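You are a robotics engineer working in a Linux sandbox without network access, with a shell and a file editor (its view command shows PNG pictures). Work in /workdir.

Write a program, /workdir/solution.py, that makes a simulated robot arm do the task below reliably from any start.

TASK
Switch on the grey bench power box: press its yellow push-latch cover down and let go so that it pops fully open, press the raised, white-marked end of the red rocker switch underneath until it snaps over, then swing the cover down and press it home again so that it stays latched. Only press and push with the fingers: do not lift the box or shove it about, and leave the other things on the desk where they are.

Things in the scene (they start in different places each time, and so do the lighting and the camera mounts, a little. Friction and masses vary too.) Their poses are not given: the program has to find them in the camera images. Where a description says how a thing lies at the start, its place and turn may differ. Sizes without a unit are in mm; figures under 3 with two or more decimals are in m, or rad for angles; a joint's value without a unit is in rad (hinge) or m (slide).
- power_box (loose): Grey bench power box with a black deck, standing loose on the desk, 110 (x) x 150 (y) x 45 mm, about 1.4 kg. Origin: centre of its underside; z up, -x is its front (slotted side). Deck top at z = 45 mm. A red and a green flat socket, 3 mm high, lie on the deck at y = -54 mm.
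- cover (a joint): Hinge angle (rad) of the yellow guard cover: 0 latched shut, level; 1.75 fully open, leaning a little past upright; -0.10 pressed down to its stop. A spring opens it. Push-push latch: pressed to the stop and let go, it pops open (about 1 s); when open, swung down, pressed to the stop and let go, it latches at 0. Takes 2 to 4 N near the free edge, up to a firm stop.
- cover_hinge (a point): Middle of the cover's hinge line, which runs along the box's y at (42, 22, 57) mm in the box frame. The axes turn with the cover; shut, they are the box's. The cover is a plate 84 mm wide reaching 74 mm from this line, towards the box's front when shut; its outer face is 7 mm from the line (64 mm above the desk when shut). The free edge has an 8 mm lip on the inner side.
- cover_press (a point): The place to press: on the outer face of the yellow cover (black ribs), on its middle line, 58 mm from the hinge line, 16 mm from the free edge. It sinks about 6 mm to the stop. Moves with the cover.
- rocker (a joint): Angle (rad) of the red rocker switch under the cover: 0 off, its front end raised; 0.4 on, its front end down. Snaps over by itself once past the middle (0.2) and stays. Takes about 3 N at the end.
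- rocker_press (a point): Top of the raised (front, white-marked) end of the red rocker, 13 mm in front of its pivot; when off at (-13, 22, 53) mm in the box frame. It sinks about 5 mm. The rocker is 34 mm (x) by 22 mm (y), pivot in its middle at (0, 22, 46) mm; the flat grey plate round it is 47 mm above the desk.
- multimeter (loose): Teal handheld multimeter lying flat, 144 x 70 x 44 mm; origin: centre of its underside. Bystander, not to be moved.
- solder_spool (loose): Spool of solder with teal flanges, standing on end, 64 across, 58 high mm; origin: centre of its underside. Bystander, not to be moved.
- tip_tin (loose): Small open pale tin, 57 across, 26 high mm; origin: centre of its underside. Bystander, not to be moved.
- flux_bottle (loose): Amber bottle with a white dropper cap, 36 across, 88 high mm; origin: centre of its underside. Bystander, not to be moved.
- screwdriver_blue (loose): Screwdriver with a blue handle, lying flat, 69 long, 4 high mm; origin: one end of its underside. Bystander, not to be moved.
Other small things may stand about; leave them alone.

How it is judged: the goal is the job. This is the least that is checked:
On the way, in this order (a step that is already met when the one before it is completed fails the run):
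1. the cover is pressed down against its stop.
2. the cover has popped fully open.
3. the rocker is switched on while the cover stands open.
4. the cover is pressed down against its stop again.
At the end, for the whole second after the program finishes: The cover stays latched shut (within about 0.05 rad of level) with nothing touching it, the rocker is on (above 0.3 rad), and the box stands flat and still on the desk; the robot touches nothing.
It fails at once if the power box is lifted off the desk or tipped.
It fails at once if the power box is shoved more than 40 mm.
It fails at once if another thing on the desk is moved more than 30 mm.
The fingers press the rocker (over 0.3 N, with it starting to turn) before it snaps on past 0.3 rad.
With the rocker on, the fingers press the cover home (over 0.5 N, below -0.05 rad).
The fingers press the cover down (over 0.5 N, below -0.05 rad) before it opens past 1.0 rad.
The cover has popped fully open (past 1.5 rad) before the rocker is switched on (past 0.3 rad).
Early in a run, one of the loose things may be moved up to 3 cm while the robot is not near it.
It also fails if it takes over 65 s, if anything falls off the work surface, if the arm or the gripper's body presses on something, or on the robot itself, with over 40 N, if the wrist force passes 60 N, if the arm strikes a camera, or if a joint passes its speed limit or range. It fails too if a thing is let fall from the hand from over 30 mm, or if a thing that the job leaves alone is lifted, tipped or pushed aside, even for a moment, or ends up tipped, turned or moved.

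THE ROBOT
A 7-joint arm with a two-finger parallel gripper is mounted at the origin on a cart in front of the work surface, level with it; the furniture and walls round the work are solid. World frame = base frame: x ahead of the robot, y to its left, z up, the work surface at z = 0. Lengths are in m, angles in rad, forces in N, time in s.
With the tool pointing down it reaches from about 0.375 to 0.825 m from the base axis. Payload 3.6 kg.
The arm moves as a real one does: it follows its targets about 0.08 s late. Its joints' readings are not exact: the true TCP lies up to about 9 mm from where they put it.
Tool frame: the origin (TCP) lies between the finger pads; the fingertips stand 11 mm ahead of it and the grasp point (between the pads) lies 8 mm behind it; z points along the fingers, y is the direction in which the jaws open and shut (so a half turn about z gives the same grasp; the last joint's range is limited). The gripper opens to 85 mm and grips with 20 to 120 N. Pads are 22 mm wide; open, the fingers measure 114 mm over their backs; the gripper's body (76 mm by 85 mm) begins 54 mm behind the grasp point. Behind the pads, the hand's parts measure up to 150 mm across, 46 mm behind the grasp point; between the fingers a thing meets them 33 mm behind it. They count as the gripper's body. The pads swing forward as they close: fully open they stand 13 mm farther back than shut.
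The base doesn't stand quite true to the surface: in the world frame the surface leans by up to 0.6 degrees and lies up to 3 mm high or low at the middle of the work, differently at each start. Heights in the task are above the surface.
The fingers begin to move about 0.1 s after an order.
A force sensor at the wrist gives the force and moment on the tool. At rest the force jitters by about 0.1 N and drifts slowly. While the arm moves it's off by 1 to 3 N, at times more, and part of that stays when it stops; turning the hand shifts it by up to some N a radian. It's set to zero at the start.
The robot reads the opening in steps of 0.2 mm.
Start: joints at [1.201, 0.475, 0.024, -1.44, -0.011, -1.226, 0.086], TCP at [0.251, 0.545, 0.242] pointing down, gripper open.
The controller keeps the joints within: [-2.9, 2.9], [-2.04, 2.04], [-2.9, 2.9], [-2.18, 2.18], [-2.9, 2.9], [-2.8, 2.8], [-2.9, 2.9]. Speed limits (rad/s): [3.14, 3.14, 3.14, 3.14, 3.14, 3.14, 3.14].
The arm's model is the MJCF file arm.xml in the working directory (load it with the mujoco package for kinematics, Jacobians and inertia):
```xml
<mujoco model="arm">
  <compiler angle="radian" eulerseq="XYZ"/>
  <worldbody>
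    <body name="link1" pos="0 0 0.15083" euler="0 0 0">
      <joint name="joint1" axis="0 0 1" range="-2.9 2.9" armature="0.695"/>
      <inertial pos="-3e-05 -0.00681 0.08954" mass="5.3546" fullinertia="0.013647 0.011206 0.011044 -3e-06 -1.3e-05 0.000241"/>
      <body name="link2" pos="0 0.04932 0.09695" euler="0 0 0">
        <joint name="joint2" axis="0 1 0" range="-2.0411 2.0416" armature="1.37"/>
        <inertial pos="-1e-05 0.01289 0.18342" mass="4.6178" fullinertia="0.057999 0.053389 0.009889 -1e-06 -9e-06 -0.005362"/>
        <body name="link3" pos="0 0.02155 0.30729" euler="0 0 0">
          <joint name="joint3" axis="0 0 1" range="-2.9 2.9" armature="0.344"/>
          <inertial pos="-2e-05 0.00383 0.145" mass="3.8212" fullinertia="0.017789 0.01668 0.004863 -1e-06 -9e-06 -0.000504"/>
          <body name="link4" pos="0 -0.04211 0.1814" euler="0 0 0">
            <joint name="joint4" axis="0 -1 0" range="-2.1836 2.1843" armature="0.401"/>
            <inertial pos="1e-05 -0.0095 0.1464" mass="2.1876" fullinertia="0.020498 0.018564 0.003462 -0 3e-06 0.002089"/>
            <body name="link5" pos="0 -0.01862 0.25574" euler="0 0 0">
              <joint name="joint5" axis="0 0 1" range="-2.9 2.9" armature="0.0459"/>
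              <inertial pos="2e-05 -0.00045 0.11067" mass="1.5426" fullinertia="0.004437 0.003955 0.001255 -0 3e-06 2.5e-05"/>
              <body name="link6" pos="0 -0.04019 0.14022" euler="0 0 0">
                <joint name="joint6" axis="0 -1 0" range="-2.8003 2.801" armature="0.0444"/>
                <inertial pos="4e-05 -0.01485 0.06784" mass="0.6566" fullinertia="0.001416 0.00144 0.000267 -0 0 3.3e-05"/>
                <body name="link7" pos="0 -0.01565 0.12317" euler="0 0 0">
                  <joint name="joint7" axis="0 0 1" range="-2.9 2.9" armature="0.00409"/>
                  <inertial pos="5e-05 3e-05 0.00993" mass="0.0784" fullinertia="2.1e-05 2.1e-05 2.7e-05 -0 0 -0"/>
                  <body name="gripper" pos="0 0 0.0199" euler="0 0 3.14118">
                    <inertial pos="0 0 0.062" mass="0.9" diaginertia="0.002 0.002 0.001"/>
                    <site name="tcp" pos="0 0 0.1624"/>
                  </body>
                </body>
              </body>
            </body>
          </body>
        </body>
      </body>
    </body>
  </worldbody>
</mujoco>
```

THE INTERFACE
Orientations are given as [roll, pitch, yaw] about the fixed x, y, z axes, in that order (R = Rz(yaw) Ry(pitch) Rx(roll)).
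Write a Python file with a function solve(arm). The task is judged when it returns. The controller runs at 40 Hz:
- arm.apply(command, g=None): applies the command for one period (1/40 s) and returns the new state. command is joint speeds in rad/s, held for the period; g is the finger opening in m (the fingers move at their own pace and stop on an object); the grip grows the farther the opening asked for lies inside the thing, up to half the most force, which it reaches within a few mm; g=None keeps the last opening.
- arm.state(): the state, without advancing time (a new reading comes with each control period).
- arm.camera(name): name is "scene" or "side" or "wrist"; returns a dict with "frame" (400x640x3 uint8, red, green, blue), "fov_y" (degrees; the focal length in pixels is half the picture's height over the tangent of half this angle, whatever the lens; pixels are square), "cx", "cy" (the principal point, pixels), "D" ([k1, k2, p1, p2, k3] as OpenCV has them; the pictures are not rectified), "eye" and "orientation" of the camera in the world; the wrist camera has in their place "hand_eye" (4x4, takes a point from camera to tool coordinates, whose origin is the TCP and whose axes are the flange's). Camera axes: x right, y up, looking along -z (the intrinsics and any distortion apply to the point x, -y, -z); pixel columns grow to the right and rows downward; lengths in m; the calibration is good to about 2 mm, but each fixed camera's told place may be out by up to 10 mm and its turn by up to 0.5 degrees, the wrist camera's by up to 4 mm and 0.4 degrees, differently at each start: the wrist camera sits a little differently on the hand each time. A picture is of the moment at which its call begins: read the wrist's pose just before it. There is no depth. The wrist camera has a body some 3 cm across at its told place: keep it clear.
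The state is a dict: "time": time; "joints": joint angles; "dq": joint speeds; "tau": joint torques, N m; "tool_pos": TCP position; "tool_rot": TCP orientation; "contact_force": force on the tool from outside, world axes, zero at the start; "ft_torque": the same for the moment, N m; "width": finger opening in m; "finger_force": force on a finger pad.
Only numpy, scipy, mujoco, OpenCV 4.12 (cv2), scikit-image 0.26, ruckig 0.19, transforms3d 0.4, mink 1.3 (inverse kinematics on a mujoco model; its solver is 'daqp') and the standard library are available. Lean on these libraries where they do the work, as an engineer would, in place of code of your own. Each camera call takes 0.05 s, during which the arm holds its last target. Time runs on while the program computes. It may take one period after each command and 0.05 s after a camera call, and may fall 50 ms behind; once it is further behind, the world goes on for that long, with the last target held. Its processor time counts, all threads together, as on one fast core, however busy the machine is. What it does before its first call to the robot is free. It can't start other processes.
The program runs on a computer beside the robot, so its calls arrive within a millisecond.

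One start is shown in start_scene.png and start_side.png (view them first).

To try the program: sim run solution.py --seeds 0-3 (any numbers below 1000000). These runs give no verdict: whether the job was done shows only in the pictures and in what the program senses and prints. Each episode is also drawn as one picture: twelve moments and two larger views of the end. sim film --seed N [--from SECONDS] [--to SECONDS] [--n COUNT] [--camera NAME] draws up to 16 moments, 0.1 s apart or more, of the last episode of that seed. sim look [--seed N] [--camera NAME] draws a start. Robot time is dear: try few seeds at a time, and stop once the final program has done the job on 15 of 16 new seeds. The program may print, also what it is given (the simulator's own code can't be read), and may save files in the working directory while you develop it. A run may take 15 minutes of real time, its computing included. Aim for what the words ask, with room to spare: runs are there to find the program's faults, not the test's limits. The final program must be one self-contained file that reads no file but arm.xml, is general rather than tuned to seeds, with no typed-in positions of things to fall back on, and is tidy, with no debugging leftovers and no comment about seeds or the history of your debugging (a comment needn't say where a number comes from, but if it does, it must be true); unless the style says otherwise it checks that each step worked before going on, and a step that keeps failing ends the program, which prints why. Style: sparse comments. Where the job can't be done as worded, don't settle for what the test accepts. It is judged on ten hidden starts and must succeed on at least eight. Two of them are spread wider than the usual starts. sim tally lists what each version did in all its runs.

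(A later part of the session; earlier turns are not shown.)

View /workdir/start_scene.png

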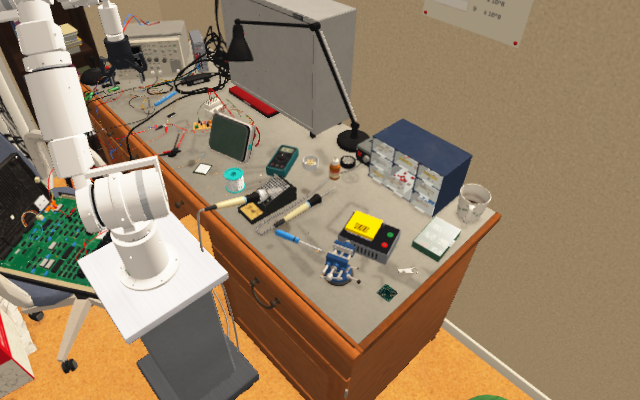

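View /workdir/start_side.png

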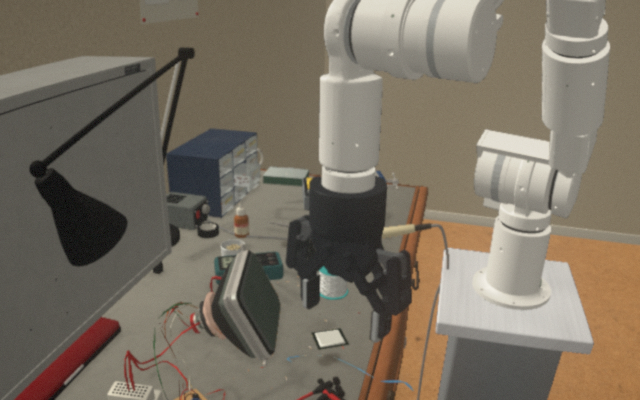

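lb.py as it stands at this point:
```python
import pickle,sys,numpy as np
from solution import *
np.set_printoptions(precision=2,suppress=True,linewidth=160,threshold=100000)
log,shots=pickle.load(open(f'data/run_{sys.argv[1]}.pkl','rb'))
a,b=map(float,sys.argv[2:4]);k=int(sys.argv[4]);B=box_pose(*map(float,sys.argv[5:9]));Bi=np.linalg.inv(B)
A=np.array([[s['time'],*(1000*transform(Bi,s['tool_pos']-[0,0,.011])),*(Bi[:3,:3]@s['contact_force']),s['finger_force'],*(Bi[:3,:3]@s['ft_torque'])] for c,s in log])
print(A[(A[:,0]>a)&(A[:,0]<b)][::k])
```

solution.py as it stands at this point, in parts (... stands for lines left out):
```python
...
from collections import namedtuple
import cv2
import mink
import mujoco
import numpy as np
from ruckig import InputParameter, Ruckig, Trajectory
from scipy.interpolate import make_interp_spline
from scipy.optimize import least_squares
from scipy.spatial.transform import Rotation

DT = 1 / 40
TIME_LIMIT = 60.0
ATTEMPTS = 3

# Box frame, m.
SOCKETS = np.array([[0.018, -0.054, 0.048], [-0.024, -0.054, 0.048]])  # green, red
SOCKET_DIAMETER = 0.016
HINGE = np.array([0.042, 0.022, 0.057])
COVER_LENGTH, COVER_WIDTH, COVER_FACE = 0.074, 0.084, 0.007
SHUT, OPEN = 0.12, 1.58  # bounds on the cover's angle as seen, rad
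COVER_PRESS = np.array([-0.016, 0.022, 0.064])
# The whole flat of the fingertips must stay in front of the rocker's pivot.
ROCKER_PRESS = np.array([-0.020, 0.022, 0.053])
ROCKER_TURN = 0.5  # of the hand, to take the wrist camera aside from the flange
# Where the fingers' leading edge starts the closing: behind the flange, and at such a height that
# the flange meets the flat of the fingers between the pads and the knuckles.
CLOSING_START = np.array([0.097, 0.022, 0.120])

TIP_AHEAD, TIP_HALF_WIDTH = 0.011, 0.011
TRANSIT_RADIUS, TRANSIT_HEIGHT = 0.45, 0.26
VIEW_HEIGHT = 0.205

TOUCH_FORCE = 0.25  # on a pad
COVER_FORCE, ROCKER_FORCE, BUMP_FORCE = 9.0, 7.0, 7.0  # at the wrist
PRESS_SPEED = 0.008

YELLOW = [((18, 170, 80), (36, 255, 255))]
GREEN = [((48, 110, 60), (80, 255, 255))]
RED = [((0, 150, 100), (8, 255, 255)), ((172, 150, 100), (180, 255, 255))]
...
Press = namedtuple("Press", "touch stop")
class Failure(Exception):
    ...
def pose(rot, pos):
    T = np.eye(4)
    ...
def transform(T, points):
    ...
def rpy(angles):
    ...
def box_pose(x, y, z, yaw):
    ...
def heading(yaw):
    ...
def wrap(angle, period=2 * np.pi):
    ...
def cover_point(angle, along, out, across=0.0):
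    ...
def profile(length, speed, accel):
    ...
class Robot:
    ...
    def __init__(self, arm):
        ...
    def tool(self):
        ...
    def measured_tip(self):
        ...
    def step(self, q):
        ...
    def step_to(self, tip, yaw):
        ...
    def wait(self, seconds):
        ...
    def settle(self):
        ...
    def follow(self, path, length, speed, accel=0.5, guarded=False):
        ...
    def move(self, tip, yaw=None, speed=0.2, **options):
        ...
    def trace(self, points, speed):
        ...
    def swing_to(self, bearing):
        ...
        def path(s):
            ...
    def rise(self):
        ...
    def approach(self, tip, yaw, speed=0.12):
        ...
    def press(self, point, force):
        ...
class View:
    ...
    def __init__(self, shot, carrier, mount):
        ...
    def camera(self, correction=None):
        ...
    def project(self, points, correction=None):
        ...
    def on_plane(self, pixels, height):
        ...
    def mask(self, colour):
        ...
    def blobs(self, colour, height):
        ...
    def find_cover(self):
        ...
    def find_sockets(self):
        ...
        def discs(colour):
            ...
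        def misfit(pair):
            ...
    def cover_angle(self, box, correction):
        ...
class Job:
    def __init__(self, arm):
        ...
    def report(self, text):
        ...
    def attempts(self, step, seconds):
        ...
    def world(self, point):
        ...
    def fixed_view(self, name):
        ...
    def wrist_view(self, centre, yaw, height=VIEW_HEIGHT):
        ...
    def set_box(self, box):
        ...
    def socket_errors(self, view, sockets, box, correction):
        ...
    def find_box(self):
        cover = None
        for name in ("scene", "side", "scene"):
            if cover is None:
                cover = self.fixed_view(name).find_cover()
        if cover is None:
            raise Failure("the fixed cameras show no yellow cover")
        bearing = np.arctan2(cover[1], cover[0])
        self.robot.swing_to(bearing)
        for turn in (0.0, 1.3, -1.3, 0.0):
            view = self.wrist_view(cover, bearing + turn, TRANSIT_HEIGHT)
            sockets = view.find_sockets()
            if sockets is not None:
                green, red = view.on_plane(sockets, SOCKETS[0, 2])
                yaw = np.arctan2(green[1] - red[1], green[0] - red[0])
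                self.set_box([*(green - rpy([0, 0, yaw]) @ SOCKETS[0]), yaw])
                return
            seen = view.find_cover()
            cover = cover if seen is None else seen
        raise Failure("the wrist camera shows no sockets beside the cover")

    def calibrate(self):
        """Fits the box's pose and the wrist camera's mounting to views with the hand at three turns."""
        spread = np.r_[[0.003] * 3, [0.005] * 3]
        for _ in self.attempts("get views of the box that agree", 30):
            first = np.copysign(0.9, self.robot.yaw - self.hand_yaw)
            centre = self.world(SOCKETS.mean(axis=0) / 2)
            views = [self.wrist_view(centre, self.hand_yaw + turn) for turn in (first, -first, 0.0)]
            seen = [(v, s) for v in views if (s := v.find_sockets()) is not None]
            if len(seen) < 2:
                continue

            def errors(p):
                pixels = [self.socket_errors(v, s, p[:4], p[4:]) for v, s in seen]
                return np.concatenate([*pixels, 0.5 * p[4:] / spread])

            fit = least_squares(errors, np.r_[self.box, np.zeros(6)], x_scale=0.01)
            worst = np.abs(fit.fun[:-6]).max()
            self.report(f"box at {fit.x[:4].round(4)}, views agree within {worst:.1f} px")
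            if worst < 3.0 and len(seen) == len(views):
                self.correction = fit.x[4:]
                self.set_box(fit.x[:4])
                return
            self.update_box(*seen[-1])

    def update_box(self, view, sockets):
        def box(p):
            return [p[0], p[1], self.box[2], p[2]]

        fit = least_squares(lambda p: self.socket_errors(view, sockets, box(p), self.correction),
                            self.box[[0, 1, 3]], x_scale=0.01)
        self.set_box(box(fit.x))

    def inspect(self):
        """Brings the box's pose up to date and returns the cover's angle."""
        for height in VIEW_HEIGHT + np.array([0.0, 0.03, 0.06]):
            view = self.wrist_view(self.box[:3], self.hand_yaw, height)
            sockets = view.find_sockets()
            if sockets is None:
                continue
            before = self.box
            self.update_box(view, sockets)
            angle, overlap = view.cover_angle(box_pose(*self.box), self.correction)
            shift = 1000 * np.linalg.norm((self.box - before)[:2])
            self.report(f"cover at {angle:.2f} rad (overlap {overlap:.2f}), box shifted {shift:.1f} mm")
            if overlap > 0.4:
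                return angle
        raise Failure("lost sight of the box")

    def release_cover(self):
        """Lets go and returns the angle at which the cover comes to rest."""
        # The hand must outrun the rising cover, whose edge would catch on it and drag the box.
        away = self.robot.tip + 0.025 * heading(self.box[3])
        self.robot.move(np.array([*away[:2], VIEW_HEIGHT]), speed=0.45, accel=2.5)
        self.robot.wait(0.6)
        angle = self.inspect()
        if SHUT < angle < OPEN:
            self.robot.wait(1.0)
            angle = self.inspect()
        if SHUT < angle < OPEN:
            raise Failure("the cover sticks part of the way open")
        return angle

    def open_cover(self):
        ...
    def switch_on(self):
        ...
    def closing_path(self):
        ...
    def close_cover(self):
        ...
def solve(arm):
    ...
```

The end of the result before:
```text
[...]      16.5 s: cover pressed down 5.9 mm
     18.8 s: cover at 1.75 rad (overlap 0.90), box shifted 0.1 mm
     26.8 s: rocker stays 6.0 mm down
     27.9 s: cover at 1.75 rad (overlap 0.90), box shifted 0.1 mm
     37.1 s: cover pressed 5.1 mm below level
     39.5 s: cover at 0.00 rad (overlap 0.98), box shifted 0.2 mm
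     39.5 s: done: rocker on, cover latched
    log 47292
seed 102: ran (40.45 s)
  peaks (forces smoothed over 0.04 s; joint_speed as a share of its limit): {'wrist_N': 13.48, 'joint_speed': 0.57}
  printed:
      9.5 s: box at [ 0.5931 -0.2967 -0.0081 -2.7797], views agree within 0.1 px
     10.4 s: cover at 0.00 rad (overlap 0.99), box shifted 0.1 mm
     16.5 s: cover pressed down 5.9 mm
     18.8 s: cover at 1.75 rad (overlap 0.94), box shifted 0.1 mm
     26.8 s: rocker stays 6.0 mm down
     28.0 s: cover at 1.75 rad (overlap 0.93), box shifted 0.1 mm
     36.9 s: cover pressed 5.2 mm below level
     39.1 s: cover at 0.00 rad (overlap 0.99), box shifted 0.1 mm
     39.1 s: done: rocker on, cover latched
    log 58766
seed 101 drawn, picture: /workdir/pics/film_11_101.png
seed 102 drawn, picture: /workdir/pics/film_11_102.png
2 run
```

```bash
cd /workdir; python lb.py 47292 31 37.9 4 0.5968 -0.3 -0.0024 -0.1002; python lb.py 58766 31 37.7 4  0.5931 -0.2967 -0.0081 -2.7797; python lb.py 47292 16.2 17.2 2 0.5968 -0.3 -0.0024 -0.1002
```

View /workdir/pics/film_11_101.png

```text
[[ 31.02 108.64  22.35 124.93   1.99  -0.59  -0.07   0.     0.03   0.04   0.04]
 [ 31.12 108.5   22.38 120.64   2.33   0.11  -0.12   0.     0.01   0.05   0.04]
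 [ 31.23 108.54  22.35 119.46   2.32  -0.23  -0.34   0.     0.01   0.05   0.03]
 [ 31.32 108.62  22.33 119.46   2.21  -0.3   -0.08   0.     0.02   0.05   0.03]
 [ 31.43 108.62  22.32 119.46   2.24  -0.17  -0.06   0.     0.     0.04   0.03]
 [ 31.52 108.45  22.29 119.23   2.46  -0.53   0.67   0.     0.01   0.03   0.03]
 [ 31.62 106.53  22.56 116.68   2.69  -0.76  -0.1    0.     0.01   0.03   0.03]
 [ 31.73 102.89  23.15 115.65   2.28  -0.38  -0.24   0.    -0.01   0.03   0.03]
 [ 31.82  99.22  23.57 117.63   3.21  -0.7    0.17   0.    -0.03  -0.08   0.02]
 [ 31.93  95.05  23.84 119.4    3.23  -0.6    0.44   0.     0.02  -0.07   0.02]
 [ 32.02  90.72  24.15 120.5    3.15  -0.26   0.3    0.     0.02  -0.09   0.03]
 [ 32.12  86.34  24.47 121.22   3.27  -0.29   0.75   0.     0.01  -0.07   0.03]
 [ 32.23  81.94  24.78 121.74   2.4   -0.26   0.06   0.     0.02  -0.06   0.01]
 [ 32.33  77.31  24.48 122.1    2.74   0.47  -0.42   0.     0.06  -0.06   0.02]
 [ 32.42  72.43  23.41 122.36   2.78  -0.51  -1.12   0.    -0.02  -0.05   0.03]
 [ 32.52  67.73  22.59 122.73   3.32   0.06  -0.54   0.    -0.02  -0.03   0.02]
 [ 32.62  63.1   22.11 123.13   3.33  -0.86  -0.14   0.    -0.03  -0.06   0.03]
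 [ 32.73  58.57  21.91 123.52   3.44  -0.67  -0.4    0.    -0.    -0.06   0.04]
 [ 32.83  54.11  21.98 123.88   2.85   0.26  -0.03   0.    -0.    -0.05   0.03]
 [ 32.92  49.75  22.14 124.03   2.92  -0.6    0.19   0.     0.    -0.06   0.01]
 [ 33.02  45.32  22.33 123.62   3.22  -0.38  -0.17   0.     0.01  -0.07   0.03]
 [ 33.12  40.89  22.48 122.85   3.4   -0.16   0.75   0.     0.01  -0.06   0.03]
 [ 33.23  36.49  22.47 121.81   2.83  -0.2    0.21   0.     0.01  -0.06   0.03]
 [ 33.33  32.14  22.36 120.51   2.66  -0.34   0.32   0.     0.01  -0.05   0.03]
 [ 33.42  28.24  22.36 119.05   2.98   0.27   1.7    0.87   0.08  -0.15   0.02]
 [ 33.52  24.2   22.36 117.09   3.63   0.19   2.68   0.95   0.09  -0.02   0.05]
 [ 33.62  20.29  22.3  114.57   2.54   0.75   3.2    0.98   0.07   0.01   0.02]
 [ 33.73  16.57  22.26 111.76   2.75   0.13   2.51   0.99   0.05   0.04   0.04]
 [ 33.83  13.07  22.25 108.74   2.54  -0.12   3.28   1.02   0.05   0.07   0.05]
 [ 33.92   9.51  22.28 105.57   2.52   0.27   2.76   1.09  -0.01   0.09   0.04]
 [ 34.02   5.87  22.31 102.19   1.71  -0.03   3.4    1.11   0.01   0.09   0.02]
 [ 34.12   3.14  22.22  98.56   1.78  -0.08   3.13   1.12   0.07   0.19   0.01]
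 [ 34.23   0.9   22.2   94.82   1.1   -0.17   2.98   1.16   0.05   0.23   0.03]
 [ 34.33  -1.17  22.15  91.23   0.86   0.28   3.19   1.16   0.09   0.31   0.04]
 [ 34.42  -2.83  22.11  87.98   0.71   0.59   2.84   1.14   0.09   0.32   0.04]
 [ 34.52  -4.16  22.07  85.03   0.63   0.32   3.06   1.15   0.11   0.34   0.02]
 [ 34.62  -5.49  22.05  81.4    0.67  -0.56   3.62   1.31   0.07   0.45   0.02]
 [ 34.73  -7.24  21.92  76.51  -0.72   1.22   2.71   1.3    0.24   0.48   0.03]
 [ 34.83  -8.16  21.92  72.97   0.1    0.49   2.48   1.17   0.15   0.49   0.02]
 [ 34.92  -8.36  21.86  71.62   0.22   0.6    2.3    1.03   0.16   0.42   0.03]
 [ 35.02  -8.34  21.84  71.34   0.34   0.46   2.48   1.02   0.14   0.43   0.02]
 [ 35.12  -8.37  21.84  71.22   0.2    0.44   2.45   1.01   0.13   0.44   0.02]
 [ 35.23  -8.39  21.84  71.15   0.27   0.42   2.3    1.01   0.14   0.42   0.02]
 [ 35.33  -8.24  21.79  70.83   0.15   0.49   2.38   1.05   0.14   0.45   0.05]
 [ 35.42  -8.32  21.76  69.99   0.29   0.5    2.67   1.08   0.13   0.44   0.01]
 [ 35.52  -8.43  21.72  69.11   0.05   0.42   2.57   1.09   0.14   0.48   0.02]
 [ 35.62  -8.44  21.69  68.3    0.19   0.63   2.4    1.09   0.15   0.47   0.03]
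 [ 35.73  -8.46  21.65  67.49   0.01   0.33   2.48   1.09   0.14   0.47   0.02]
 [ 35.83  -8.48  21.61  66.7    0.04   0.59   2.32   1.11   0.16   0.49   0.03]
 [ 35.92  -8.49  21.57  65.91  -0.09   0.39   2.47   1.12   0.16   0.51   0.04]
 [ 36.02  -8.49  21.53  65.1    0.02   0.57   2.22   1.13   0.15   0.5    0.04]
 [ 36.12  -8.52  21.5   64.31  -0.09   0.51   2.68   1.3    0.18   0.56   0.01]
 [ 36.23  -8.54  21.47  63.56  -0.53   0.93   2.82   1.51   0.2    0.58   0.03]
 [ 36.33  -8.61  21.45  62.77  -1.07   0.74   3.09   1.6    0.21   0.64   0.06]
 [ 36.42  -8.68  21.43  61.94  -1.28   0.87   2.94   1.64   0.23   0.7    0.05]
 [ 36.52  -8.68  21.41  61.09  -1.53   0.75   3.31   1.66   0.26   0.73   0.04]
 [ 36.62  -8.7   21.37  60.34  -1.89   1.4    3.97   2.01   0.28   0.82   0.05]
 [ 36.73  -8.62  21.45  59.5   -1.62   0.28   3.13   1.74   0.06   0.8    0.02]
 [ 36.83  -8.54  21.48  58.89  -3.04  -0.37   6.3    3.38  -0.03   1.03   0.03]
 [ 36.92  -8.53  21.49  58.65  -4.61  -0.18  10.4    5.51   0.02   1.28   0.02]
 [ 37.02  -8.52  21.47  58.48  -5.71   0.37  13.41   7.08   0.11   1.48   0.04]
 [ 37.12  -8.52  21.46  58.48  -5.83   0.44  13.49   7.12   0.13   1.5    0.03]
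 [ 37.23  -8.52  21.45  58.48  -5.92   0.43  13.52   7.13   0.12   1.5    0.03]
 [ 37.33  -8.64  21.78  59.38   0.63  -3.17   0.61   0.86  -0.42   0.16   0.02]
 [ 37.42  -7.27  23.    78.25   0.09  -0.77  -2.04   0.     0.03   0.11   0.02]
 [ 37.52   1.62  22.62 119.36  -0.21  -2.06  -0.35   0.     0.01   0.06   0.03]
 [ 37.62  11.27  22.2  163.09   3.37   0.53   0.71   0.     0.     0.05   0.02]
 [ 37.73  17.3   22.89 193.15   2.26  -0.5    2.06   0.     0.     0.02   0.02]
 [ 37.83  18.36  25.03 201.5    2.28  -0.06   0.04   0.     0.02   0.04   0.03]]
[[ 31.02 108.34  21.71 122.81  -0.22  -0.13   0.04   0.     0.     0.    -0.01]
 [ 31.12 108.33  21.71 122.81  -0.1   -0.15  -0.1    0.     0.01  -0.01  -0.01]
 [ 31.23 108.35  21.72 122.81  -0.15  -0.15   0.03   0.     0.     0.01   0.01]
 [ 31.32 108.35  21.64 122.48  -0.07  -0.22   0.18   0.    -0.02  -0.01   0.  ]
 [ 31.43 107.16  21.6  121.88   0.53  -0.27  -0.56   0.    -0.01  -0.02  -0.01]
 [ 31.52 103.61  22.89 122.68  -0.3   -0.21   0.17   0.     0.01  -0.01   0.01]
 [ 31.62  99.96  23.83 123.35   1.11   0.39   0.22   0.     0.03  -0.2   -0.  ]
 [ 31.73  93.96  23.25 123.96   1.01   0.32  -0.05   0.    -0.01  -0.14  -0.01]
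 [ 31.82  88.24  22.57 124.4    0.42  -0.79   0.27   0.    -0.02  -0.11   0.01]
 [ 31.93  82.93  22.07 124.77   0.66  -0.99   0.25   0.    -0.05  -0.11   0.  ]
 [ 32.02  77.97  21.91 125.16   0.62  -0.36  -0.69   0.    -0.01  -0.11  -0.01]
 [ 32.12  73.29  21.83 125.56   0.39  -0.33  -0.24   0.    -0.02  -0.12  -0.  ]
 [ 32.23  68.74  21.82 125.94   0.66   0.11  -0.72   0.    -0.01  -0.1   -0.01]
 [ 32.33  64.25  21.87 126.32   1.26  -0.32  -0.72   0.    -0.01  -0.12  -0.01]
 [ 32.42  59.8   21.92 126.69   0.72   0.13  -0.4    0.    -0.02  -0.11  -0.01]
 [ 32.52  55.34  21.96 127.04   0.53  -0.2   -0.76   0.    -0.02  -0.12  -0.02]
 [ 32.62  50.7   22.   127.24   1.29  -0.36  -0.15   0.     0.01  -0.11  -0.01]
 [ 32.73  46.1   21.95 126.95   0.69  -0.66   0.51   0.     0.03  -0.11  -0.02]
 [ 32.83  41.63  21.9  126.27   0.63  -0.25   0.63   0.     0.01  -0.08  -0.01]
 [ 32.92  37.21  21.87 125.3    1.03  -0.35   0.06   0.     0.    -0.11  -0.  ]
 [ 33.02  32.87  21.87 124.06   0.95   0.03   0.47   0.     0.02  -0.11   0.  ]
 [ 33.12  28.76  21.9  122.55   1.05  -0.4    1.42   0.86  -0.04  -0.22  -0.01]
 [ 33.23  24.55  21.95 120.71   0.77  -0.66   2.3    0.93  -0.08  -0.1    0.02]
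 [ 33.33  20.71  21.9  118.46   0.42   0.37   2.15   0.93   0.02  -0.08  -0.  ]
 [ 33.42  17.36  21.73 115.75   0.63  -0.06   2.41   0.95   0.05  -0.08   0.  ]
 [ 33.52  13.8   21.72 112.79  -0.23  -0.79   2.83   0.99  -0.    -0.04   0.01]
 [ 33.62  10.27  21.68 109.66  -0.04   0.27   2.9    1.03   0.01  -0.03  -0.01]
 [ 33.73   6.66  21.66 106.39   0.17   0.35   3.04   1.09   0.04   0.02  -0.  ]
 [ 33.83   3.13  21.64 102.78   0.77  -0.3    2.32   1.08   0.05  -0.02  -0.02]
 [ 33.92   0.09  21.56  99.1   -0.11   0.59   2.5    1.08   0.17   0.06  -0.02]
 [ 34.02  -2.27  21.38  95.39  -0.6    1.13   2.07   1.11   0.21   0.12   0.  ]
 [ 34.12  -4.29  21.09  91.35  -0.87   1.42   2.34   1.14   0.23   0.17   0.  ]
 [ 34.23  -6.13  20.8   87.17  -0.76   1.22   2.6    1.15   0.26   0.19  -0.01]
 [ 34.33  -7.64  20.73  82.93  -1.76  -0.11   3.28   1.2    0.06   0.33   0.  ]
 [ 34.42  -8.55  20.8   78.65  -2.22  -0.69   2.8    1.2   -0.07   0.35   0.02]
 [ 34.52  -9.02  20.97  75.51  -1.78  -0.99   2.4    1.1   -0.19   0.33   0.01]
 [ 34.62  -9.17  21.12  74.29  -1.55  -1.17   1.95   0.98  -0.24   0.32   0.01]
 [ 34.73  -9.17  21.14  74.23  -1.29  -1.46   2.1    0.94  -0.23   0.21   0.01]
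 [ 34.83  -9.16  21.14  74.21  -1.32  -1.36   2.06   0.94  -0.23   0.21   0.03]
 [ 34.92  -9.16  21.14  74.21  -1.2   -1.52   1.99   0.94  -0.23   0.22   0.  ]
 [ 35.02  -9.17  21.14  74.21  -1.17  -1.44   2.04   0.94  -0.24   0.23   0.01]
 [ 35.12  -9.23  21.18  73.73  -1.51  -1.47   1.84   0.99  -0.25   0.25   0.02]
 [ 35.23  -9.33  21.24  73.06  -1.42  -1.78   2.02   1.    -0.29   0.27   0.01]
 [ 35.33  -9.43  21.38  72.36  -0.54  -2.04   1.96   0.96  -0.34   0.12   0.01]
 [ 35.42  -9.51  21.91  71.68   0.11  -1.87   1.61   0.93  -0.34   0.02   0.04]
 [ 35.52  -9.55  22.05  70.78  -1.65  -1.97   2.     1.03  -0.29   0.28   0.  ]
 [ 35.62  -9.61  22.1   69.81  -1.61  -1.31   2.49   1.05  -0.27   0.3    0.01]
 [ 35.73  -9.64  22.19  68.82  -1.77  -1.41   2.     1.05  -0.27   0.3   -0.01]
 [ 35.83  -9.41  22.49  67.93  -1.68  -1.3    2.22   1.06  -0.23   0.29   0.01]
 [ 35.92  -9.31  22.54  67.2   -1.94  -0.81   2.49   1.16  -0.13   0.43  -0.01]
 [ 36.02  -9.23  22.48  66.47  -2.58  -0.11   2.67   1.38   0.03   0.47  -0.01]
 [ 36.12  -9.22  22.45  65.75  -3.05   0.11   3.17   1.59   0.09   0.58  -0.01]
 [ 36.23  -8.88  22.37  64.9   -2.84   0.26   3.23   1.58   0.12   0.57  -0.01]
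 [ 36.33  -8.68  22.31  63.99  -3.08   0.54   3.18   1.6    0.14   0.55   0.  ]
 [ 36.42  -8.71  22.29  63.25  -3.8    0.72   4.02   2.01   0.11   0.7    0.  ]
 [ 36.52  -8.56  22.2   62.31  -3.42   0.86   3.32   1.68   0.18   0.63   0.  ]
 [ 36.62  -8.6   22.28  61.95  -3.26  -0.27   7.87   4.07  -0.04   0.55  -0.01]
 [ 36.73  -8.63  22.32  61.73  -2.45  -1.49  11.69   5.82  -0.27   0.36  -0.  ]
 [ 36.83  -8.64  22.34  61.64  -2.03  -1.89  13.29   6.62  -0.36   0.29  -0.01]
 [ 36.92  -8.65  22.35  61.64  -2.11  -2.04  13.3    6.68  -0.36   0.3   -0.01]
 [ 37.02  -8.64  22.35  61.64  -2.1   -1.92  13.23   6.66  -0.36   0.3   -0.03]
 [ 37.12  -5.72  20.5   64.35  -0.13  -1.1   -3.02   0.15  -0.04   0.09  -0.01]
 [ 37.23   2.89  17.72  88.85  -0.19  -1.28  -0.94   0.    -0.02   0.01   0.01]
 [ 37.33   9.15  19.03 132.4   -0.6   -0.3   -1.21   0.     0.01  -0.01   0.  ]
 [ 37.42  14.65  21.05 175.35  -0.24  -0.92   2.19   0.     0.    -0.01   0.  ]
 [ 37.52  18.99  21.68 201.6    0.5   -0.26   3.54   0.     0.01  -0.01  -0.01]
 [ 37.62  20.98  21.58 207.55   0.25   0.15   0.49   0.     0.    -0.01   0.01]]
[[ 16.23 -15.91  21.94  57.98   0.31   0.5    7.61   3.79   0.13   0.37   0.02]
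 [ 16.27 -15.9   21.91  57.86  -0.18   0.8    9.52   4.79   0.18   0.46   0.04]
 [ 16.32 -15.88  21.9   57.74  -0.86   0.91  11.22   5.7    0.22   0.55   0.03]
 [ 16.38 -15.88  21.89  57.73  -1.19   1.03  11.57   5.8    0.23   0.61   0.04]
 [ 16.43 -15.88  21.88  57.71  -1.11   1.09  11.55   5.89   0.27   0.61   0.04]
 [ 16.48 -15.88  21.89  57.71  -1.27   1.08  11.63   5.9    0.24   0.61   0.04]
 [ 16.52 -15.88  21.88  57.71  -1.22   1.13  11.67   5.89   0.25   0.63   0.03]
 [ 16.57 -15.88  21.88  57.72  -1.22   0.92  11.61   5.89   0.24   0.63   0.04]
 [ 16.62 -15.97  21.96  57.88   2.1   -0.36   8.57   4.41  -0.     0.02   0.04]
 [ 16.68 -16.43  22.16  60.43   2.14   0.3   -2.83   0.16  -0.01  -0.01   0.04]
 [ 16.73 -17.58  22.24  69.88   1.65  -0.25  -3.55   0.     0.05   0.11   0.05]
 [ 16.77 -15.1   20.85  86.39   0.46   0.15  -0.32   0.     0.02   0.07   0.03]
 [ 16.82 -11.12  18.92 107.32   2.29   1.07  -1.02   0.     0.02   0.06   0.05]
 [ 16.88  -6.4   17.49 129.68   2.07  -0.57  -2.2    0.    -0.06   0.07   0.05]
 [ 16.93  -1.33  17.51 151.78   2.62   0.57   0.92   0.     0.     0.01   0.04]
 [ 16.98   2.73  17.9  171.71   1.02   1.02   3.44   0.     0.02   0.02   0.03]
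 [ 17.02   5.97  18.58 187.02   1.14   1.08   1.61   0.    -0.01   0.02   0.04]
 [ 17.07   8.01  19.67 196.33   2.49  -0.01   2.58   0.    -0.     0.03   0.03]
 [ 17.12   8.73  21.15 200.29   2.1   -0.56   1.66   0.    -0.     0.03   0.04]
 [ 17.18   8.88  22.68 201.47   2.73   0.94   0.29   0.     0.13   0.02   0.02]]
```

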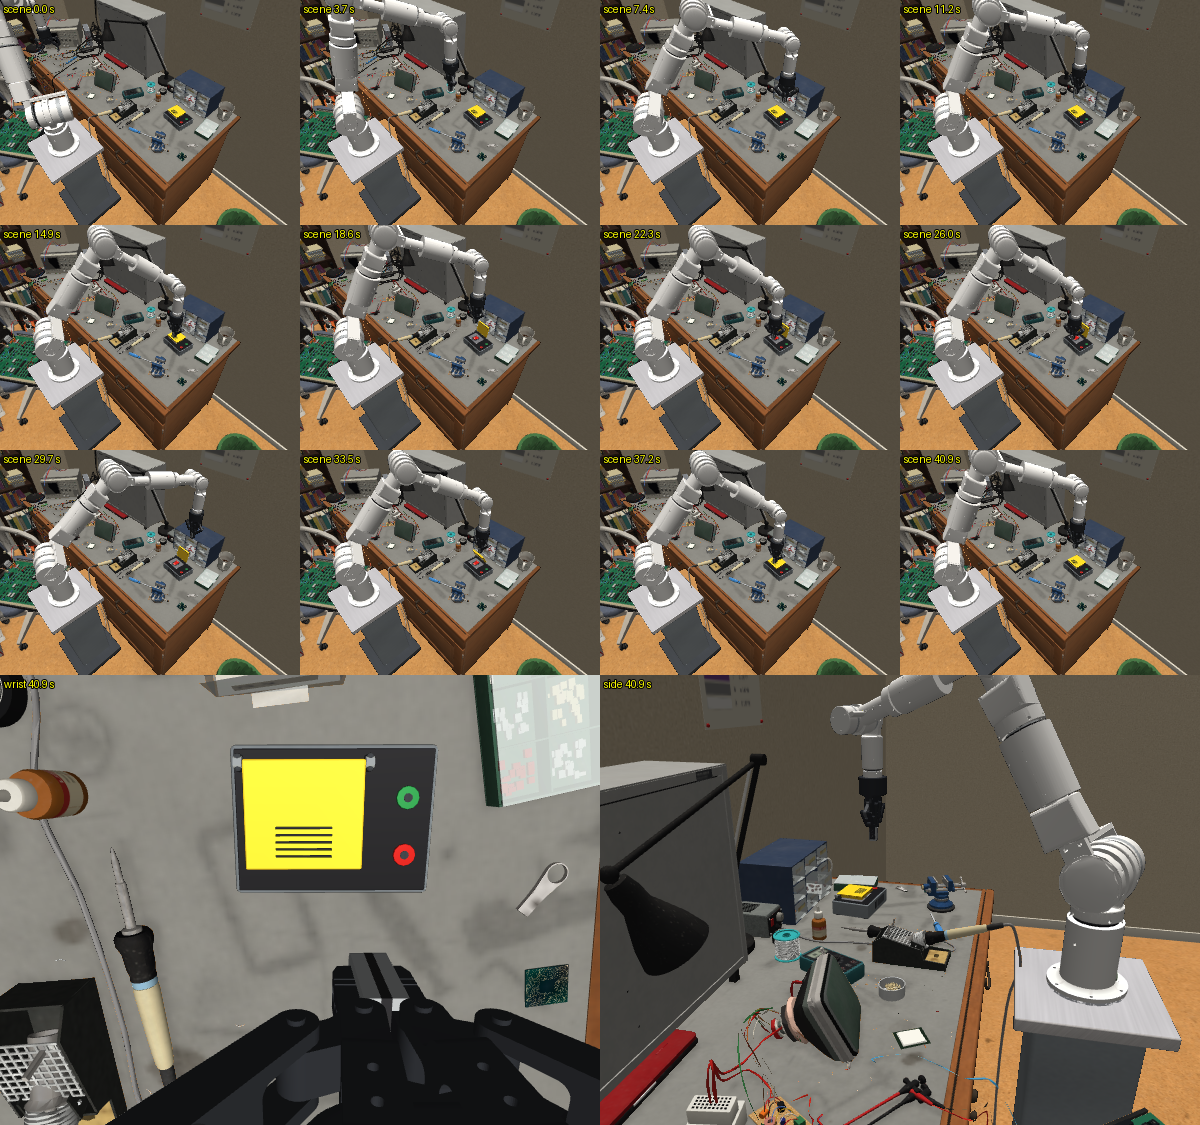

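```bash
cd /workdir; python - <<'E'
s=open('solution.py').read()
def rep(a,b):
    global s
    assert s.count(a)==1,a
    s=s.replace(a,b)
rep("[0.097, 0.022, 0.120]","[0.097, 0.022, 0.122]")
rep("TIME_LIMIT = 60.0","TIME_LIMIT = 63.0")
rep("worst < 3.0","worst < 1.0")
rep("VIEW_HEIGHT = 0.205\n","VIEW_HEIGHT, CLOSE_VIEW_HEIGHT = 0.205, 0.13  # over the open and over the shut cover\n")
rep('''        cover = None
        for name in ("scene", "side", "scene"):
            if cover is None:
                cover = self.fixed_view(name).find_cover()
''','''        cover = self.fixed_view("scene").find_cover()
        if cover is None:
            cover = self.fixed_view("side").find_cover()
''')
rep("def inspect(self):","def inspect(self, lowest=VIEW_HEIGHT):")
rep("in VIEW_HEIGHT + np.array(","in lowest + np.array(")
rep('''        self.inspect()
        for _ in self.attempts("pop the cover open", 28):
''','''        for _ in self.attempts("pop the cover open", 29):
            self.inspect(CLOSE_VIEW_HEIGHT)
''')
open('solution.py','w').write(s)
E
cat solution.py wrap.txt > dev.py; sim run dev.py --seeds 111;sim run dev.py --seeds 106; sim run dev.py --seeds 117; cat solution.py
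```

```text
seed 111: ran (39.8 s)
  peaks (forces smoothed over 0.04 s; joint_speed as a share of its limit): {'wrist_N': 13.86, 'joint_speed': 0.57}
  printed:
      9.3 s: box at [ 5.4810e-01 -3.1860e-01 -7.0000e-04  2.2895e+00], views agree within 0.1 px
     10.6 s: cover at 0.00 rad (overlap 0.99), box shifted 0.5 mm
     16.1 s: cover pressed down 5.8 mm
     18.4 s: cover at 1.75 rad (overlap 0.94), box shifted 0.4 mm
     26.4 s: rocker stays 5.8 mm down
     27.5 s: cover at 1.75 rad (overlap 0.95), box shifted 0.1 mm
     36.3 s: cover pressed 5.2 mm below level
     38.5 s: cover at 0.05 rad (overlap 0.99), box shifted 0.1 mm
     38.5 s: done: rocker on, cover latched
    log 4455
seed 111 drawn, picture: /workdir/pics/film_12_111.png
1 run
seed 106: ran (40.88 s)
  peaks (forces smoothed over 0.04 s; joint_speed as a share of its limit): {'wrist_N': 14.73, 'joint_speed': 0.56}
  printed:
      9.5 s: box at [ 0.5904 -0.3177 -0.0025 -1.4032], views agree within 0.1 px
     10.8 s: cover at 0.00 rad (overlap 0.98), box shifted 0.4 mm
     16.4 s: cover pressed down 6.0 mm
     18.7 s: cover at 1.75 rad (overlap 0.91), box shifted 0.4 mm
     26.8 s: rocker stays 6.0 mm down
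     27.9 s: cover at 1.75 rad (overlap 0.92), box shifted 0.1 mm
     37.1 s: cover pressed 5.4 mm below level
     39.5 s: cover at 0.05 rad (overlap 0.98), box shifted 0.4 mm
     39.5 s: done: rocker on, cover latched
    log 85287
seed 106 drawn, picture: /workdir/pics/film_13_106.png
1 run
seed 117: ran (40.05 s)
  peaks (forces smoothed over 0.04 s; joint_speed as a share of its limit): {'wrist_N': 13.72, 'joint_speed': 0.57}
  printed:
      9.6 s: box at [ 0.5903 -0.3108 -0.0069 -3.046 ], views agree within 0.1 px
     10.9 s: cover at 0.00 rad (overlap 0.97), box shifted 0.3 mm
     16.2 s: cover pressed down 5.8 mm
     18.4 s: cover at 1.75 rad (overlap 0.91), box shifted 0.1 mm
     26.5 s: rocker stays 5.8 mm down
     27.6 s: cover at 1.75 rad (overlap 0.92), box shifted 0.3 mm
     36.5 s: cover pressed 5.2 mm below level
     38.7 s: cover at 0.00 rad (overlap 0.98), box shifted 0.4 mm
     38.7 s: done: rocker on, cover latched
    log 98539
seed 117 drawn, picture: /workdir/pics/film_14_117.png
1 run
"""Switch on the bench power box: pop its cover, press the rocker, latch the cover again.

The scene camera finds the yellow cover. The wrist camera then fixes the box's pose from its two
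sockets, and corrects its own mounting by looking with the hand at several turns. All presses are
made with the shut fingertips pointing down, and end on force.

The cover collides beyond its visible edge, as if a thin flange, 50 mm wide, stood 120 mm from the
hinge; with the cover open it spans x = 32 to 86 mm at z = 170 to 181 mm in the box frame. The
heights and paths near the cover allow for it.
"""
from collections import namedtuple

import cv2
import mink
import mujoco
import numpy as np
from ruckig import InputParameter, Ruckig, Trajectory
from scipy.interpolate import make_interp_spline
from scipy.optimize import least_squares
from scipy.spatial.transform import Rotation

DT = 1 / 40
TIME_LIMIT = 63.0
ATTEMPTS = 3

# Box frame, m.
SOCKETS = np.array([[0.018, -0.054, 0.048], [-0.024, -0.054, 0.048]])  # green, red
SOCKET_DIAMETER = 0.016
HINGE = np.array([0.042, 0.022, 0.057])
COVER_LENGTH, COVER_WIDTH, COVER_FACE = 0.074, 0.084, 0.007
SHUT, OPEN = 0.12, 1.58  # bounds on the cover's angle as seen, rad
COVER_PRESS = np.array([-0.016, 0.022, 0.064])
# The whole flat of the fingertips must stay in front of the rocker's pivot.
ROCKER_PRESS = np.array([-0.020, 0.022, 0.053])
ROCKER_TURN = 0.5  # of the hand, to take the wrist camera aside from the flange
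# Where the fingers' leading edge starts the closing: behind the flange, and at such a height that
# the flange meets the flat of the fingers between the pads and the knuckles.
CLOSING_START = np.array([0.097, 0.022, 0.122])

TIP_AHEAD, TIP_HALF_WIDTH = 0.011, 0.011
TRANSIT_RADIUS, TRANSIT_HEIGHT = 0.45, 0.26
VIEW_HEIGHT, CLOSE_VIEW_HEIGHT = 0.205, 0.13  # over the open and over the shut cover

TOUCH_FORCE = 0.25  # on a pad
COVER_FORCE, ROCKER_FORCE, BUMP_FORCE = 9.0, 7.0, 7.0  # at the wrist
PRESS_SPEED = 0.008

YELLOW = [((18, 170, 80), (36, 255, 255))]
GREEN = [((48, 110, 60), (80, 255, 255))]
RED = [((0, 150, 100), (8, 255, 255)), ((172, 150, 100), (180, 255, 255))]

# Fingertip heights at the first touch and at the end of a press.
Press = namedtuple("Press", "touch stop")


class Failure(Exception):
    pass


def pose(rot, pos):
    T = np.eye(4)
    T[:3, :3], T[:3, 3] = rot, pos
    return T


def transform(T, points):
    return np.asarray(points) @ T[:3, :3].T + T[:3, 3]


def rpy(angles):
    return Rotation.from_euler("xyz", angles).as_matrix()


def box_pose(x, y, z, yaw):
    return pose(rpy([0, 0, yaw]), [x, y, z])


def heading(yaw):
    return np.array([np.cos(yaw), np.sin(yaw), 0.0])


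def wrap(angle, period=2 * np.pi):
    return (angle + period / 2) % period - period / 2


def cover_point(angle, along, out, across=0.0):
    """Box coordinates of a point that turns with the cover."""
    c, s = np.cos(angle), np.sin(angle)
    return HINGE + [out * s - along * c, across, along * s + out * c]


def profile(length, speed, accel):
    """Share of a jerk-limited rest-to-rest move that is done after each control period."""
    length = max(length, 1e-6)
    inp, traj = InputParameter(1), Trajectory(1)
    inp.current_position, inp.target_position = [0.0], [length]
    inp.max_velocity, inp.max_acceleration, inp.max_jerk = [speed], [accel], [10 * accel]
    Ruckig(1).calculate(inp, traj)
    times = np.arange(DT, traj.duration + DT, DT)
    return [traj.at_time(min(t, traj.duration))[0][0] / length for t in times]


class Robot:
    """Moves the shut fingertips, pointing down, to a place `tip` with the hand turned to `yaw`."""

    def __init__(self, arm):
        model = mujoco.MjModel.from_xml_path("arm.xml")
        self.config = mink.Configuration(model)
        self.tool_task = mink.FrameTask("tcp", "site", position_cost=1.0, orientation_cost=0.5)
        self.elbow_task = mink.PostureTask(model, cost=[0, 0, 0.02, 0, 0, 0, 0])
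        self.elbow_task.set_target(np.zeros(7))
        self.limits = [mink.ConfigurationLimit(model, min_distance_from_limits=0.03)]
        self.arm = arm
        self.state = arm.state()
        self.q = np.array(self.state["joints"])
        self.tip = self.measured_tip()
        self.yaw = self.state["tool_rot"][2]

    def tool(self):
        return pose(rpy(self.state["tool_rot"]), self.state["tool_pos"])

    def measured_tip(self):
        return transform(self.tool(), [0, 0, TIP_AHEAD])

    def step(self, q):
        speed = (q - self.q) / DT
        speed /= max(1.0, np.abs(speed).max() / 2.2)
        self.state = self.arm.apply(speed, 0.0)
        self.q = self.q + speed * DT

    def step_to(self, tip, yaw):
        self.tip, self.yaw = np.array(tip), yaw
        target = pose(rpy([np.pi, 0, yaw]), self.tip + [0, 0, TIP_AHEAD])
        self.tool_task.set_target(mink.SE3.from_matrix(target))
        self.config.update(self.q)
        for _ in range(2):
            dq = mink.solve_ik(self.config, [self.tool_task, self.elbow_task], 1.0, "daqp", 1e-6,
                               limits=self.limits)
            self.config.integrate_inplace(dq, 1.0)
        self.step(self.config.q)

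    def wait(self, seconds):
        """Holds still; returns the mean wrist force over the last part of the wait."""
        forces = []
        for _ in range(round(seconds / DT)):
            self.step(self.q)
            forces.append(self.state["contact_force"])
        return np.mean(forces[-5:], axis=0)

    def settle(self):
        """Waits for rest and takes the arm's readings as its target, so that no offset is left."""
        self.wait(0.7)
        self.q, self.tip = np.array(self.state["joints"]), self.measured_tip()
        self.yaw += wrap(self.state["tool_rot"][2] - self.yaw)

    def follow(self, path, length, speed, accel=0.5, guarded=False):
        """Runs along path(s) -> (tip, yaw), s from 0 to 1."""
        rest = np.array(self.state["contact_force"])
        for s in profile(length, speed, accel):
            self.step_to(*path(s))
            if guarded and np.linalg.norm(self.state["contact_force"] - rest) > BUMP_FORCE:
                raise Failure("the hand bumped into something")

    def move(self, tip, yaw=None, speed=0.2, **options):
        tip0, yaw0 = self.tip, self.yaw
        turn = 0.0 if yaw is None else yaw - yaw0
        length = max(np.linalg.norm(tip - tip0), 0.12 * abs(turn))
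        self.follow(lambda s: (tip0 + s * (tip - tip0), yaw0 + s * turn), length, speed, **options)

    def trace(self, points, speed):
        """Runs through `points` without stopping."""
        distance = np.r_[0.0, np.cumsum(np.linalg.norm(np.diff(points, axis=0), axis=1))]
        curve = make_interp_spline(distance / distance[-1], points, k=1)
        self.follow(lambda s: (curve(s), self.yaw), distance[-1], speed, accel=0.2, guarded=True)

    def swing_to(self, bearing):
        """Draws the hand in, clear of tall things on the desk, and swings it round the base."""
        start = np.arctan2(self.tip[1], self.tip[0])

        def path(s):
            angle = start + s * (bearing - start)
            return TRANSIT_RADIUS * heading(angle) + [0, 0, TRANSIT_HEIGHT], angle

        self.move(*path(0.0), speed=0.3, accel=0.8)
        self.follow(path, TRANSIT_RADIUS * abs(bearing - start), 0.5, accel=0.9)

    def rise(self):
        self.move(np.array([*self.tip[:2], max(self.tip[2], VIEW_HEIGHT)]), speed=0.25, accel=0.8)

    def approach(self, tip, yaw, speed=0.12):
        """Goes across at the present height, then straight down."""
        self.move(np.array([*tip[:2], self.tip[2]]), yaw)
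        self.move(tip, speed=speed, guarded=True)

    def press(self, point, force):
        """Creeps down on `point` until the wrist feels `force`."""
        rest = self.wait(0.3)
        touch = None
        while self.state["contact_force"][2] - rest[2] < force:
            if self.tip[2] < point[2] - 0.02:
                raise Failure("the fingers met no firm stop")
            goal = self.tip - [0, 0, PRESS_SPEED * DT]
            if touch is None:
                goal[:2] += 2.0 * DT * (point - self.measured_tip())[:2]
            self.step_to(goal, self.yaw)
            if touch is None and self.state["finger_force"] > TOUCH_FORCE:
                touch = self.measured_tip()[2]
        self.wait(0.2)
        stop = self.measured_tip()[2]
        return Press(stop if touch is None else touch, stop)


class View:
    """A picture, with the camera's pose split into the pose of its carrier and its mounting."""

    def __init__(self, shot, carrier, mount):
        self.hsv = cv2.cvtColor(shot["frame"], cv2.COLOR_RGB2HSV)
        f = self.hsv.shape[0] / 2 / np.tan(np.radians(shot["fov_y"]) / 2)
        self.K = np.array([[f, 0, shot["cx"]], [0, f, shot["cy"]], [0, 0, 1]])
        self.D = np.asarray(shot["D"], float)
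        self.carrier = carrier
        self.mount = mount @ np.diag([1.0, -1.0, -1.0, 1.0])  # OpenCV's camera axes

    def camera(self, correction=None):
        if correction is None:
            return self.carrier @ self.mount
        return self.carrier @ self.mount @ pose(rpy(correction[3:]), correction[:3])

    def project(self, points, correction=None):
        local = transform(np.linalg.inv(self.camera(correction)), points)
        return cv2.projectPoints(local, np.zeros(3), np.zeros(3), self.K, self.D)[0][:, 0]

    def on_plane(self, pixels, height):
        C = self.camera()
        xy = cv2.undistortPoints(np.reshape(pixels, (-1, 1, 2)).astype(float), self.K, self.D)[:, 0]
        rays = np.c_[xy, np.ones(len(xy))] @ C[:3, :3].T
        return C[:3, 3] + rays * ((height - C[2, 3]) / rays[:, 2:])

    def mask(self, colour):
        return np.bitwise_or.reduce([cv2.inRange(self.hsv, lo, hi) for lo, hi in colour])

    def blobs(self, colour, height):
        """Yields the pixel centre and the outline, laid on a level plane, of each patch of colour."""
        for contour in cv2.findContours(self.mask(colour), cv2.RETR_EXTERNAL, cv2.CHAIN_APPROX_NONE)[0]:
            hull = cv2.convexHull(contour)
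            m = cv2.moments(hull)
            if m["m00"] > 60 and cv2.contourArea(contour) > 0.6 * m["m00"]:
                outline = self.on_plane(hull, height)[:, :2].astype(np.float32)
                yield np.array([m["m10"], m["m01"]]) / m["m00"], outline

    def find_cover(self):
        """World position of the yellow patch within reach that is most like the shut cover."""
        found = []
        for centre, outline in self.blobs(YELLOW, COVER_PRESS[2]):
            place = self.on_plane(centre, COVER_PRESS[2])[0]
            misfit = abs(np.log(cv2.contourArea(outline) / (COVER_LENGTH * COVER_WIDTH)))
            if misfit < 1.0 and place[0] > 0.2 and 0.3 < np.hypot(*place[:2]) < 0.85:
                found.append((misfit, place))
        return min(found, key=lambda f: f[0])[1] if found else None

    def find_sockets(self):
        """Pixels of the green and the red socket, told by their size, roundness and spacing."""
        def discs(colour):
            for centre, outline in self.blobs(colour, SOCKETS[0, 2]):
                radius = cv2.minEnclosingCircle(outline)[1]
                round_ = cv2.contourArea(outline) > 0.8 * np.pi * radius ** 2
                if round_ and abs(2 * radius / SOCKET_DIAMETER - 1) < 0.2:
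                    yield centre

        def misfit(pair):
            green, red = self.on_plane(pair, SOCKETS[0, 2])
            return abs(np.linalg.norm(green - red) - np.linalg.norm(SOCKETS[0] - SOCKETS[1]))

        reds = list(discs(RED))
        best = min((np.array([g, r]) for g in discs(GREEN) for r in reds), key=misfit, default=None)
        return best if best is not None and misfit(best) < 0.005 else None

    def cover_angle(self, box, correction):
        """The hinge angle whose silhouette best overlaps the yellow in the picture, and that overlap."""
        yellow = self.mask(YELLOW) > 0
        angles = np.arange(-0.1, 1.9, 0.05)
        section = [(-0.002, COVER_FACE), (-0.002, 0.003), (COVER_LENGTH, COVER_FACE), (COVER_LENGTH, -0.004)]
        shapes = []
        for angle in angles:
            corners = [cover_point(angle, *p, side * COVER_WIDTH / 2) for p in section for side in (-1, 1)]
            pixels = self.project(transform(box, corners), correction).round().astype(np.int32)
            shapes.append(cv2.fillConvexPoly(np.zeros(yellow.shape, np.uint8), cv2.convexHull(pixels), 1) > 0)
        yellow &= np.logical_or.reduce(shapes)
        overlap = [np.count_nonzero(s & yellow) / max(np.count_nonzero(s | yellow), 1) for s in shapes]
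        return angles[np.argmax(overlap)], max(overlap)


class Job:
    def __init__(self, arm):
        self.arm = arm
        self.robot = Robot(arm)
        self.box = None  # x, y, z, yaw
        self.correction = np.zeros(6)  # of the wrist camera's mounting
        self.hand_yaw = None
        self.touch_offset = 0.0  # height as felt less height as seen

    def report(self, text):
        print(f"{self.robot.state['time']:5.1f} s: {text}")

    def attempts(self, step, seconds):
        for _ in range(ATTEMPTS):
            if self.robot.state["time"] + seconds > TIME_LIMIT:
                raise Failure(f"no time left to {step}")
            yield
        raise Failure(f"could not {step} in {ATTEMPTS} attempts")

    def world(self, point):
        return transform(box_pose(*self.box), point) + [0, 0, self.touch_offset]

    def fixed_view(self, name):
        shot = self.arm.camera(name)
        return View(shot, np.eye(4), pose(rpy(shot["orientation"]), shot["eye"]))

    def wrist_view(self, centre, yaw, height=VIEW_HEIGHT):
        """Looks down on `centre`, with the fingers standing back out of the way."""
        tip = centre - 0.045 * heading(yaw)
        self.robot.move(np.array([*tip[:2], height]), yaw)
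        self.robot.wait(0.3)
        tool = self.robot.tool()
        shot = self.arm.camera("wrist")
        return View(shot, tool, np.asarray(shot["hand_eye"]))

    def set_box(self, box):
        """Also turns the jaws along the hinge, whichever way round keeps the last joint mid-range."""
        self.box = np.array(box)
        bearing = np.arctan2(box[1], box[0])
        if self.hand_yaw is None or abs(self.hand_yaw - bearing) > 1.8:
            self.hand_yaw = bearing
        self.hand_yaw += wrap(box[3] - self.hand_yaw, np.pi)

    def socket_errors(self, view, sockets, box, correction):
        return (view.project(transform(box_pose(*box), SOCKETS), correction) - sockets).ravel()

    def find_box(self):
        cover = self.fixed_view("scene").find_cover()
        if cover is None:
            cover = self.fixed_view("side").find_cover()
        if cover is None:
            raise Failure("the fixed cameras show no yellow cover")
        bearing = np.arctan2(cover[1], cover[0])
        self.robot.swing_to(bearing)
        for turn in (0.0, 1.3, -1.3, 0.0):
            view = self.wrist_view(cover, bearing + turn, TRANSIT_HEIGHT)
            sockets = view.find_sockets()
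            if sockets is not None:
                green, red = view.on_plane(sockets, SOCKETS[0, 2])
                yaw = np.arctan2(green[1] - red[1], green[0] - red[0])
                self.set_box([*(green - rpy([0, 0, yaw]) @ SOCKETS[0]), yaw])
                return
            seen = view.find_cover()
            cover = cover if seen is None else seen
        raise Failure("the wrist camera shows no sockets beside the cover")

    def calibrate(self):
        """Fits the box's pose and the wrist camera's mounting to views with the hand at three turns."""
        spread = np.r_[[0.003] * 3, [0.005] * 3]
        for _ in self.attempts("get views of the box that agree", 30):
            first = np.copysign(0.9, self.robot.yaw - self.hand_yaw)
            centre = self.world(SOCKETS.mean(axis=0) / 2)
            views = [self.wrist_view(centre, self.hand_yaw + turn) for turn in (first, -first, 0.0)]
            seen = [(v, s) for v in views if (s := v.find_sockets()) is not None]
            if len(seen) < 2:
                continue

            def errors(p):
                pixels = [self.socket_errors(v, s, p[:4], p[4:]) for v, s in seen]
                return np.concatenate([*pixels, 0.5 * p[4:] / spread])

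            fit = least_squares(errors, np.r_[self.box, np.zeros(6)], x_scale=0.01)
            worst = np.abs(fit.fun[:-6]).max()
            self.report(f"box at {fit.x[:4].round(4)}, views agree within {worst:.1f} px")
            if worst < 1.0 and len(seen) == len(views):
                self.correction = fit.x[4:]
                self.set_box(fit.x[:4])
                return
            self.update_box(*seen[-1])

    def update_box(self, view, sockets):
        def box(p):
            return [p[0], p[1], self.box[2], p[2]]

        fit = least_squares(lambda p: self.socket_errors(view, sockets, box(p), self.correction),
                            self.box[[0, 1, 3]], x_scale=0.01)
        self.set_box(box(fit.x))

    def inspect(self, lowest=VIEW_HEIGHT):
        """Brings the box's pose up to date and returns the cover's angle."""
        for height in lowest + np.array([0.0, 0.03, 0.06]):
            view = self.wrist_view(self.box[:3], self.hand_yaw, height)
            sockets = view.find_sockets()
            if sockets is None:
                continue
            before = self.box
            self.update_box(view, sockets)
            angle, overlap = view.cover_angle(box_pose(*self.box), self.correction)
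            shift = 1000 * np.linalg.norm((self.box - before)[:2])
            self.report(f"cover at {angle:.2f} rad (overlap {overlap:.2f}), box shifted {shift:.1f} mm")
            if overlap > 0.4:
                return angle
        raise Failure("lost sight of the box")

    def release_cover(self):
        """Lets go and returns the angle at which the cover comes to rest."""
        # The hand must outrun the rising cover, whose edge would catch on it and drag the box.
        away = self.robot.tip + 0.025 * heading(self.box[3])
        self.robot.move(np.array([*away[:2], VIEW_HEIGHT]), speed=0.45, accel=2.5)
        self.robot.wait(0.6)
        angle = self.inspect()
        if SHUT < angle < OPEN:
            self.robot.wait(1.0)
            angle = self.inspect()
        if SHUT < angle < OPEN:
            raise Failure("the cover sticks part of the way open")
        return angle

    def open_cover(self):
        for _ in self.attempts("pop the cover open", 29):
            self.inspect(CLOSE_VIEW_HEIGHT)
            point = self.world(COVER_PRESS)
            self.robot.approach(point + [0, 0, 0.014], self.hand_yaw)
            self.robot.settle()
            press = self.robot.press(point, COVER_FORCE)
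            self.touch_offset += press.touch - point[2]
            self.report(f"cover pressed down {1000 * (press.touch - press.stop):.1f} mm")
            if self.release_cover() >= OPEN:
                return

    def switch_on(self):
        raised = -np.inf
        for _ in self.attempts("switch the rocker on", 21):
            point = self.world(ROCKER_PRESS)
            self.robot.approach(point + [0, 0, 0.008], self.hand_yaw + ROCKER_TURN)
            raised = max(raised, self.robot.press(point, ROCKER_FORCE).touch)
            # A rocker that has snapped over stays down, so a light second touch meets it lower.
            self.robot.move(point + [0, 0, 0.003])
            sunk = raised - self.robot.press(point, 1.5).touch
            self.robot.rise()
            self.report(f"rocker stays {1000 * sunk:.1f} mm down")
            if self.inspect() < OPEN:
                raise Failure("the cover no longer stands open")
            if sunk > 0.003:
                return

    def closing_path(self):
        """Fingertip places from behind the open cover, round the hinge, to just short of shut."""
        arc = [cover_point(angle, np.interp(angle, [0.3, 1.1], [0.063, 0.067]), COVER_FACE)
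               for angle in np.linspace(1.45, 0.12, 20)]
        return self.world(np.vstack([CLOSING_START, arc]) + [TIP_HALF_WIDTH, 0, 0])

    def close_cover(self):
        for _ in self.attempts("latch the cover", 13):
            path = self.closing_path()
            self.robot.approach(path[0], self.hand_yaw, speed=0.05)
            self.robot.wait(0.2)
            self.robot.trace(path, speed=0.045)
            level = self.world(COVER_PRESS)[2]
            press = self.robot.press(np.array([*path[-1, :2], level]), COVER_FORCE)
            self.report(f"cover pressed {1000 * (level - press.stop):.1f} mm below level")
            if self.release_cover() <= SHUT:
                return


def solve(arm):
    job = Job(arm)
    try:
        job.find_box()
        job.calibrate()
        job.open_cover()
        job.switch_on()
        job.close_cover()
        job.report("done: rocker on, cover latched")
    except Failure as failure:
        job.report(f"stopped: {failure}")
        job.robot.rise()
```

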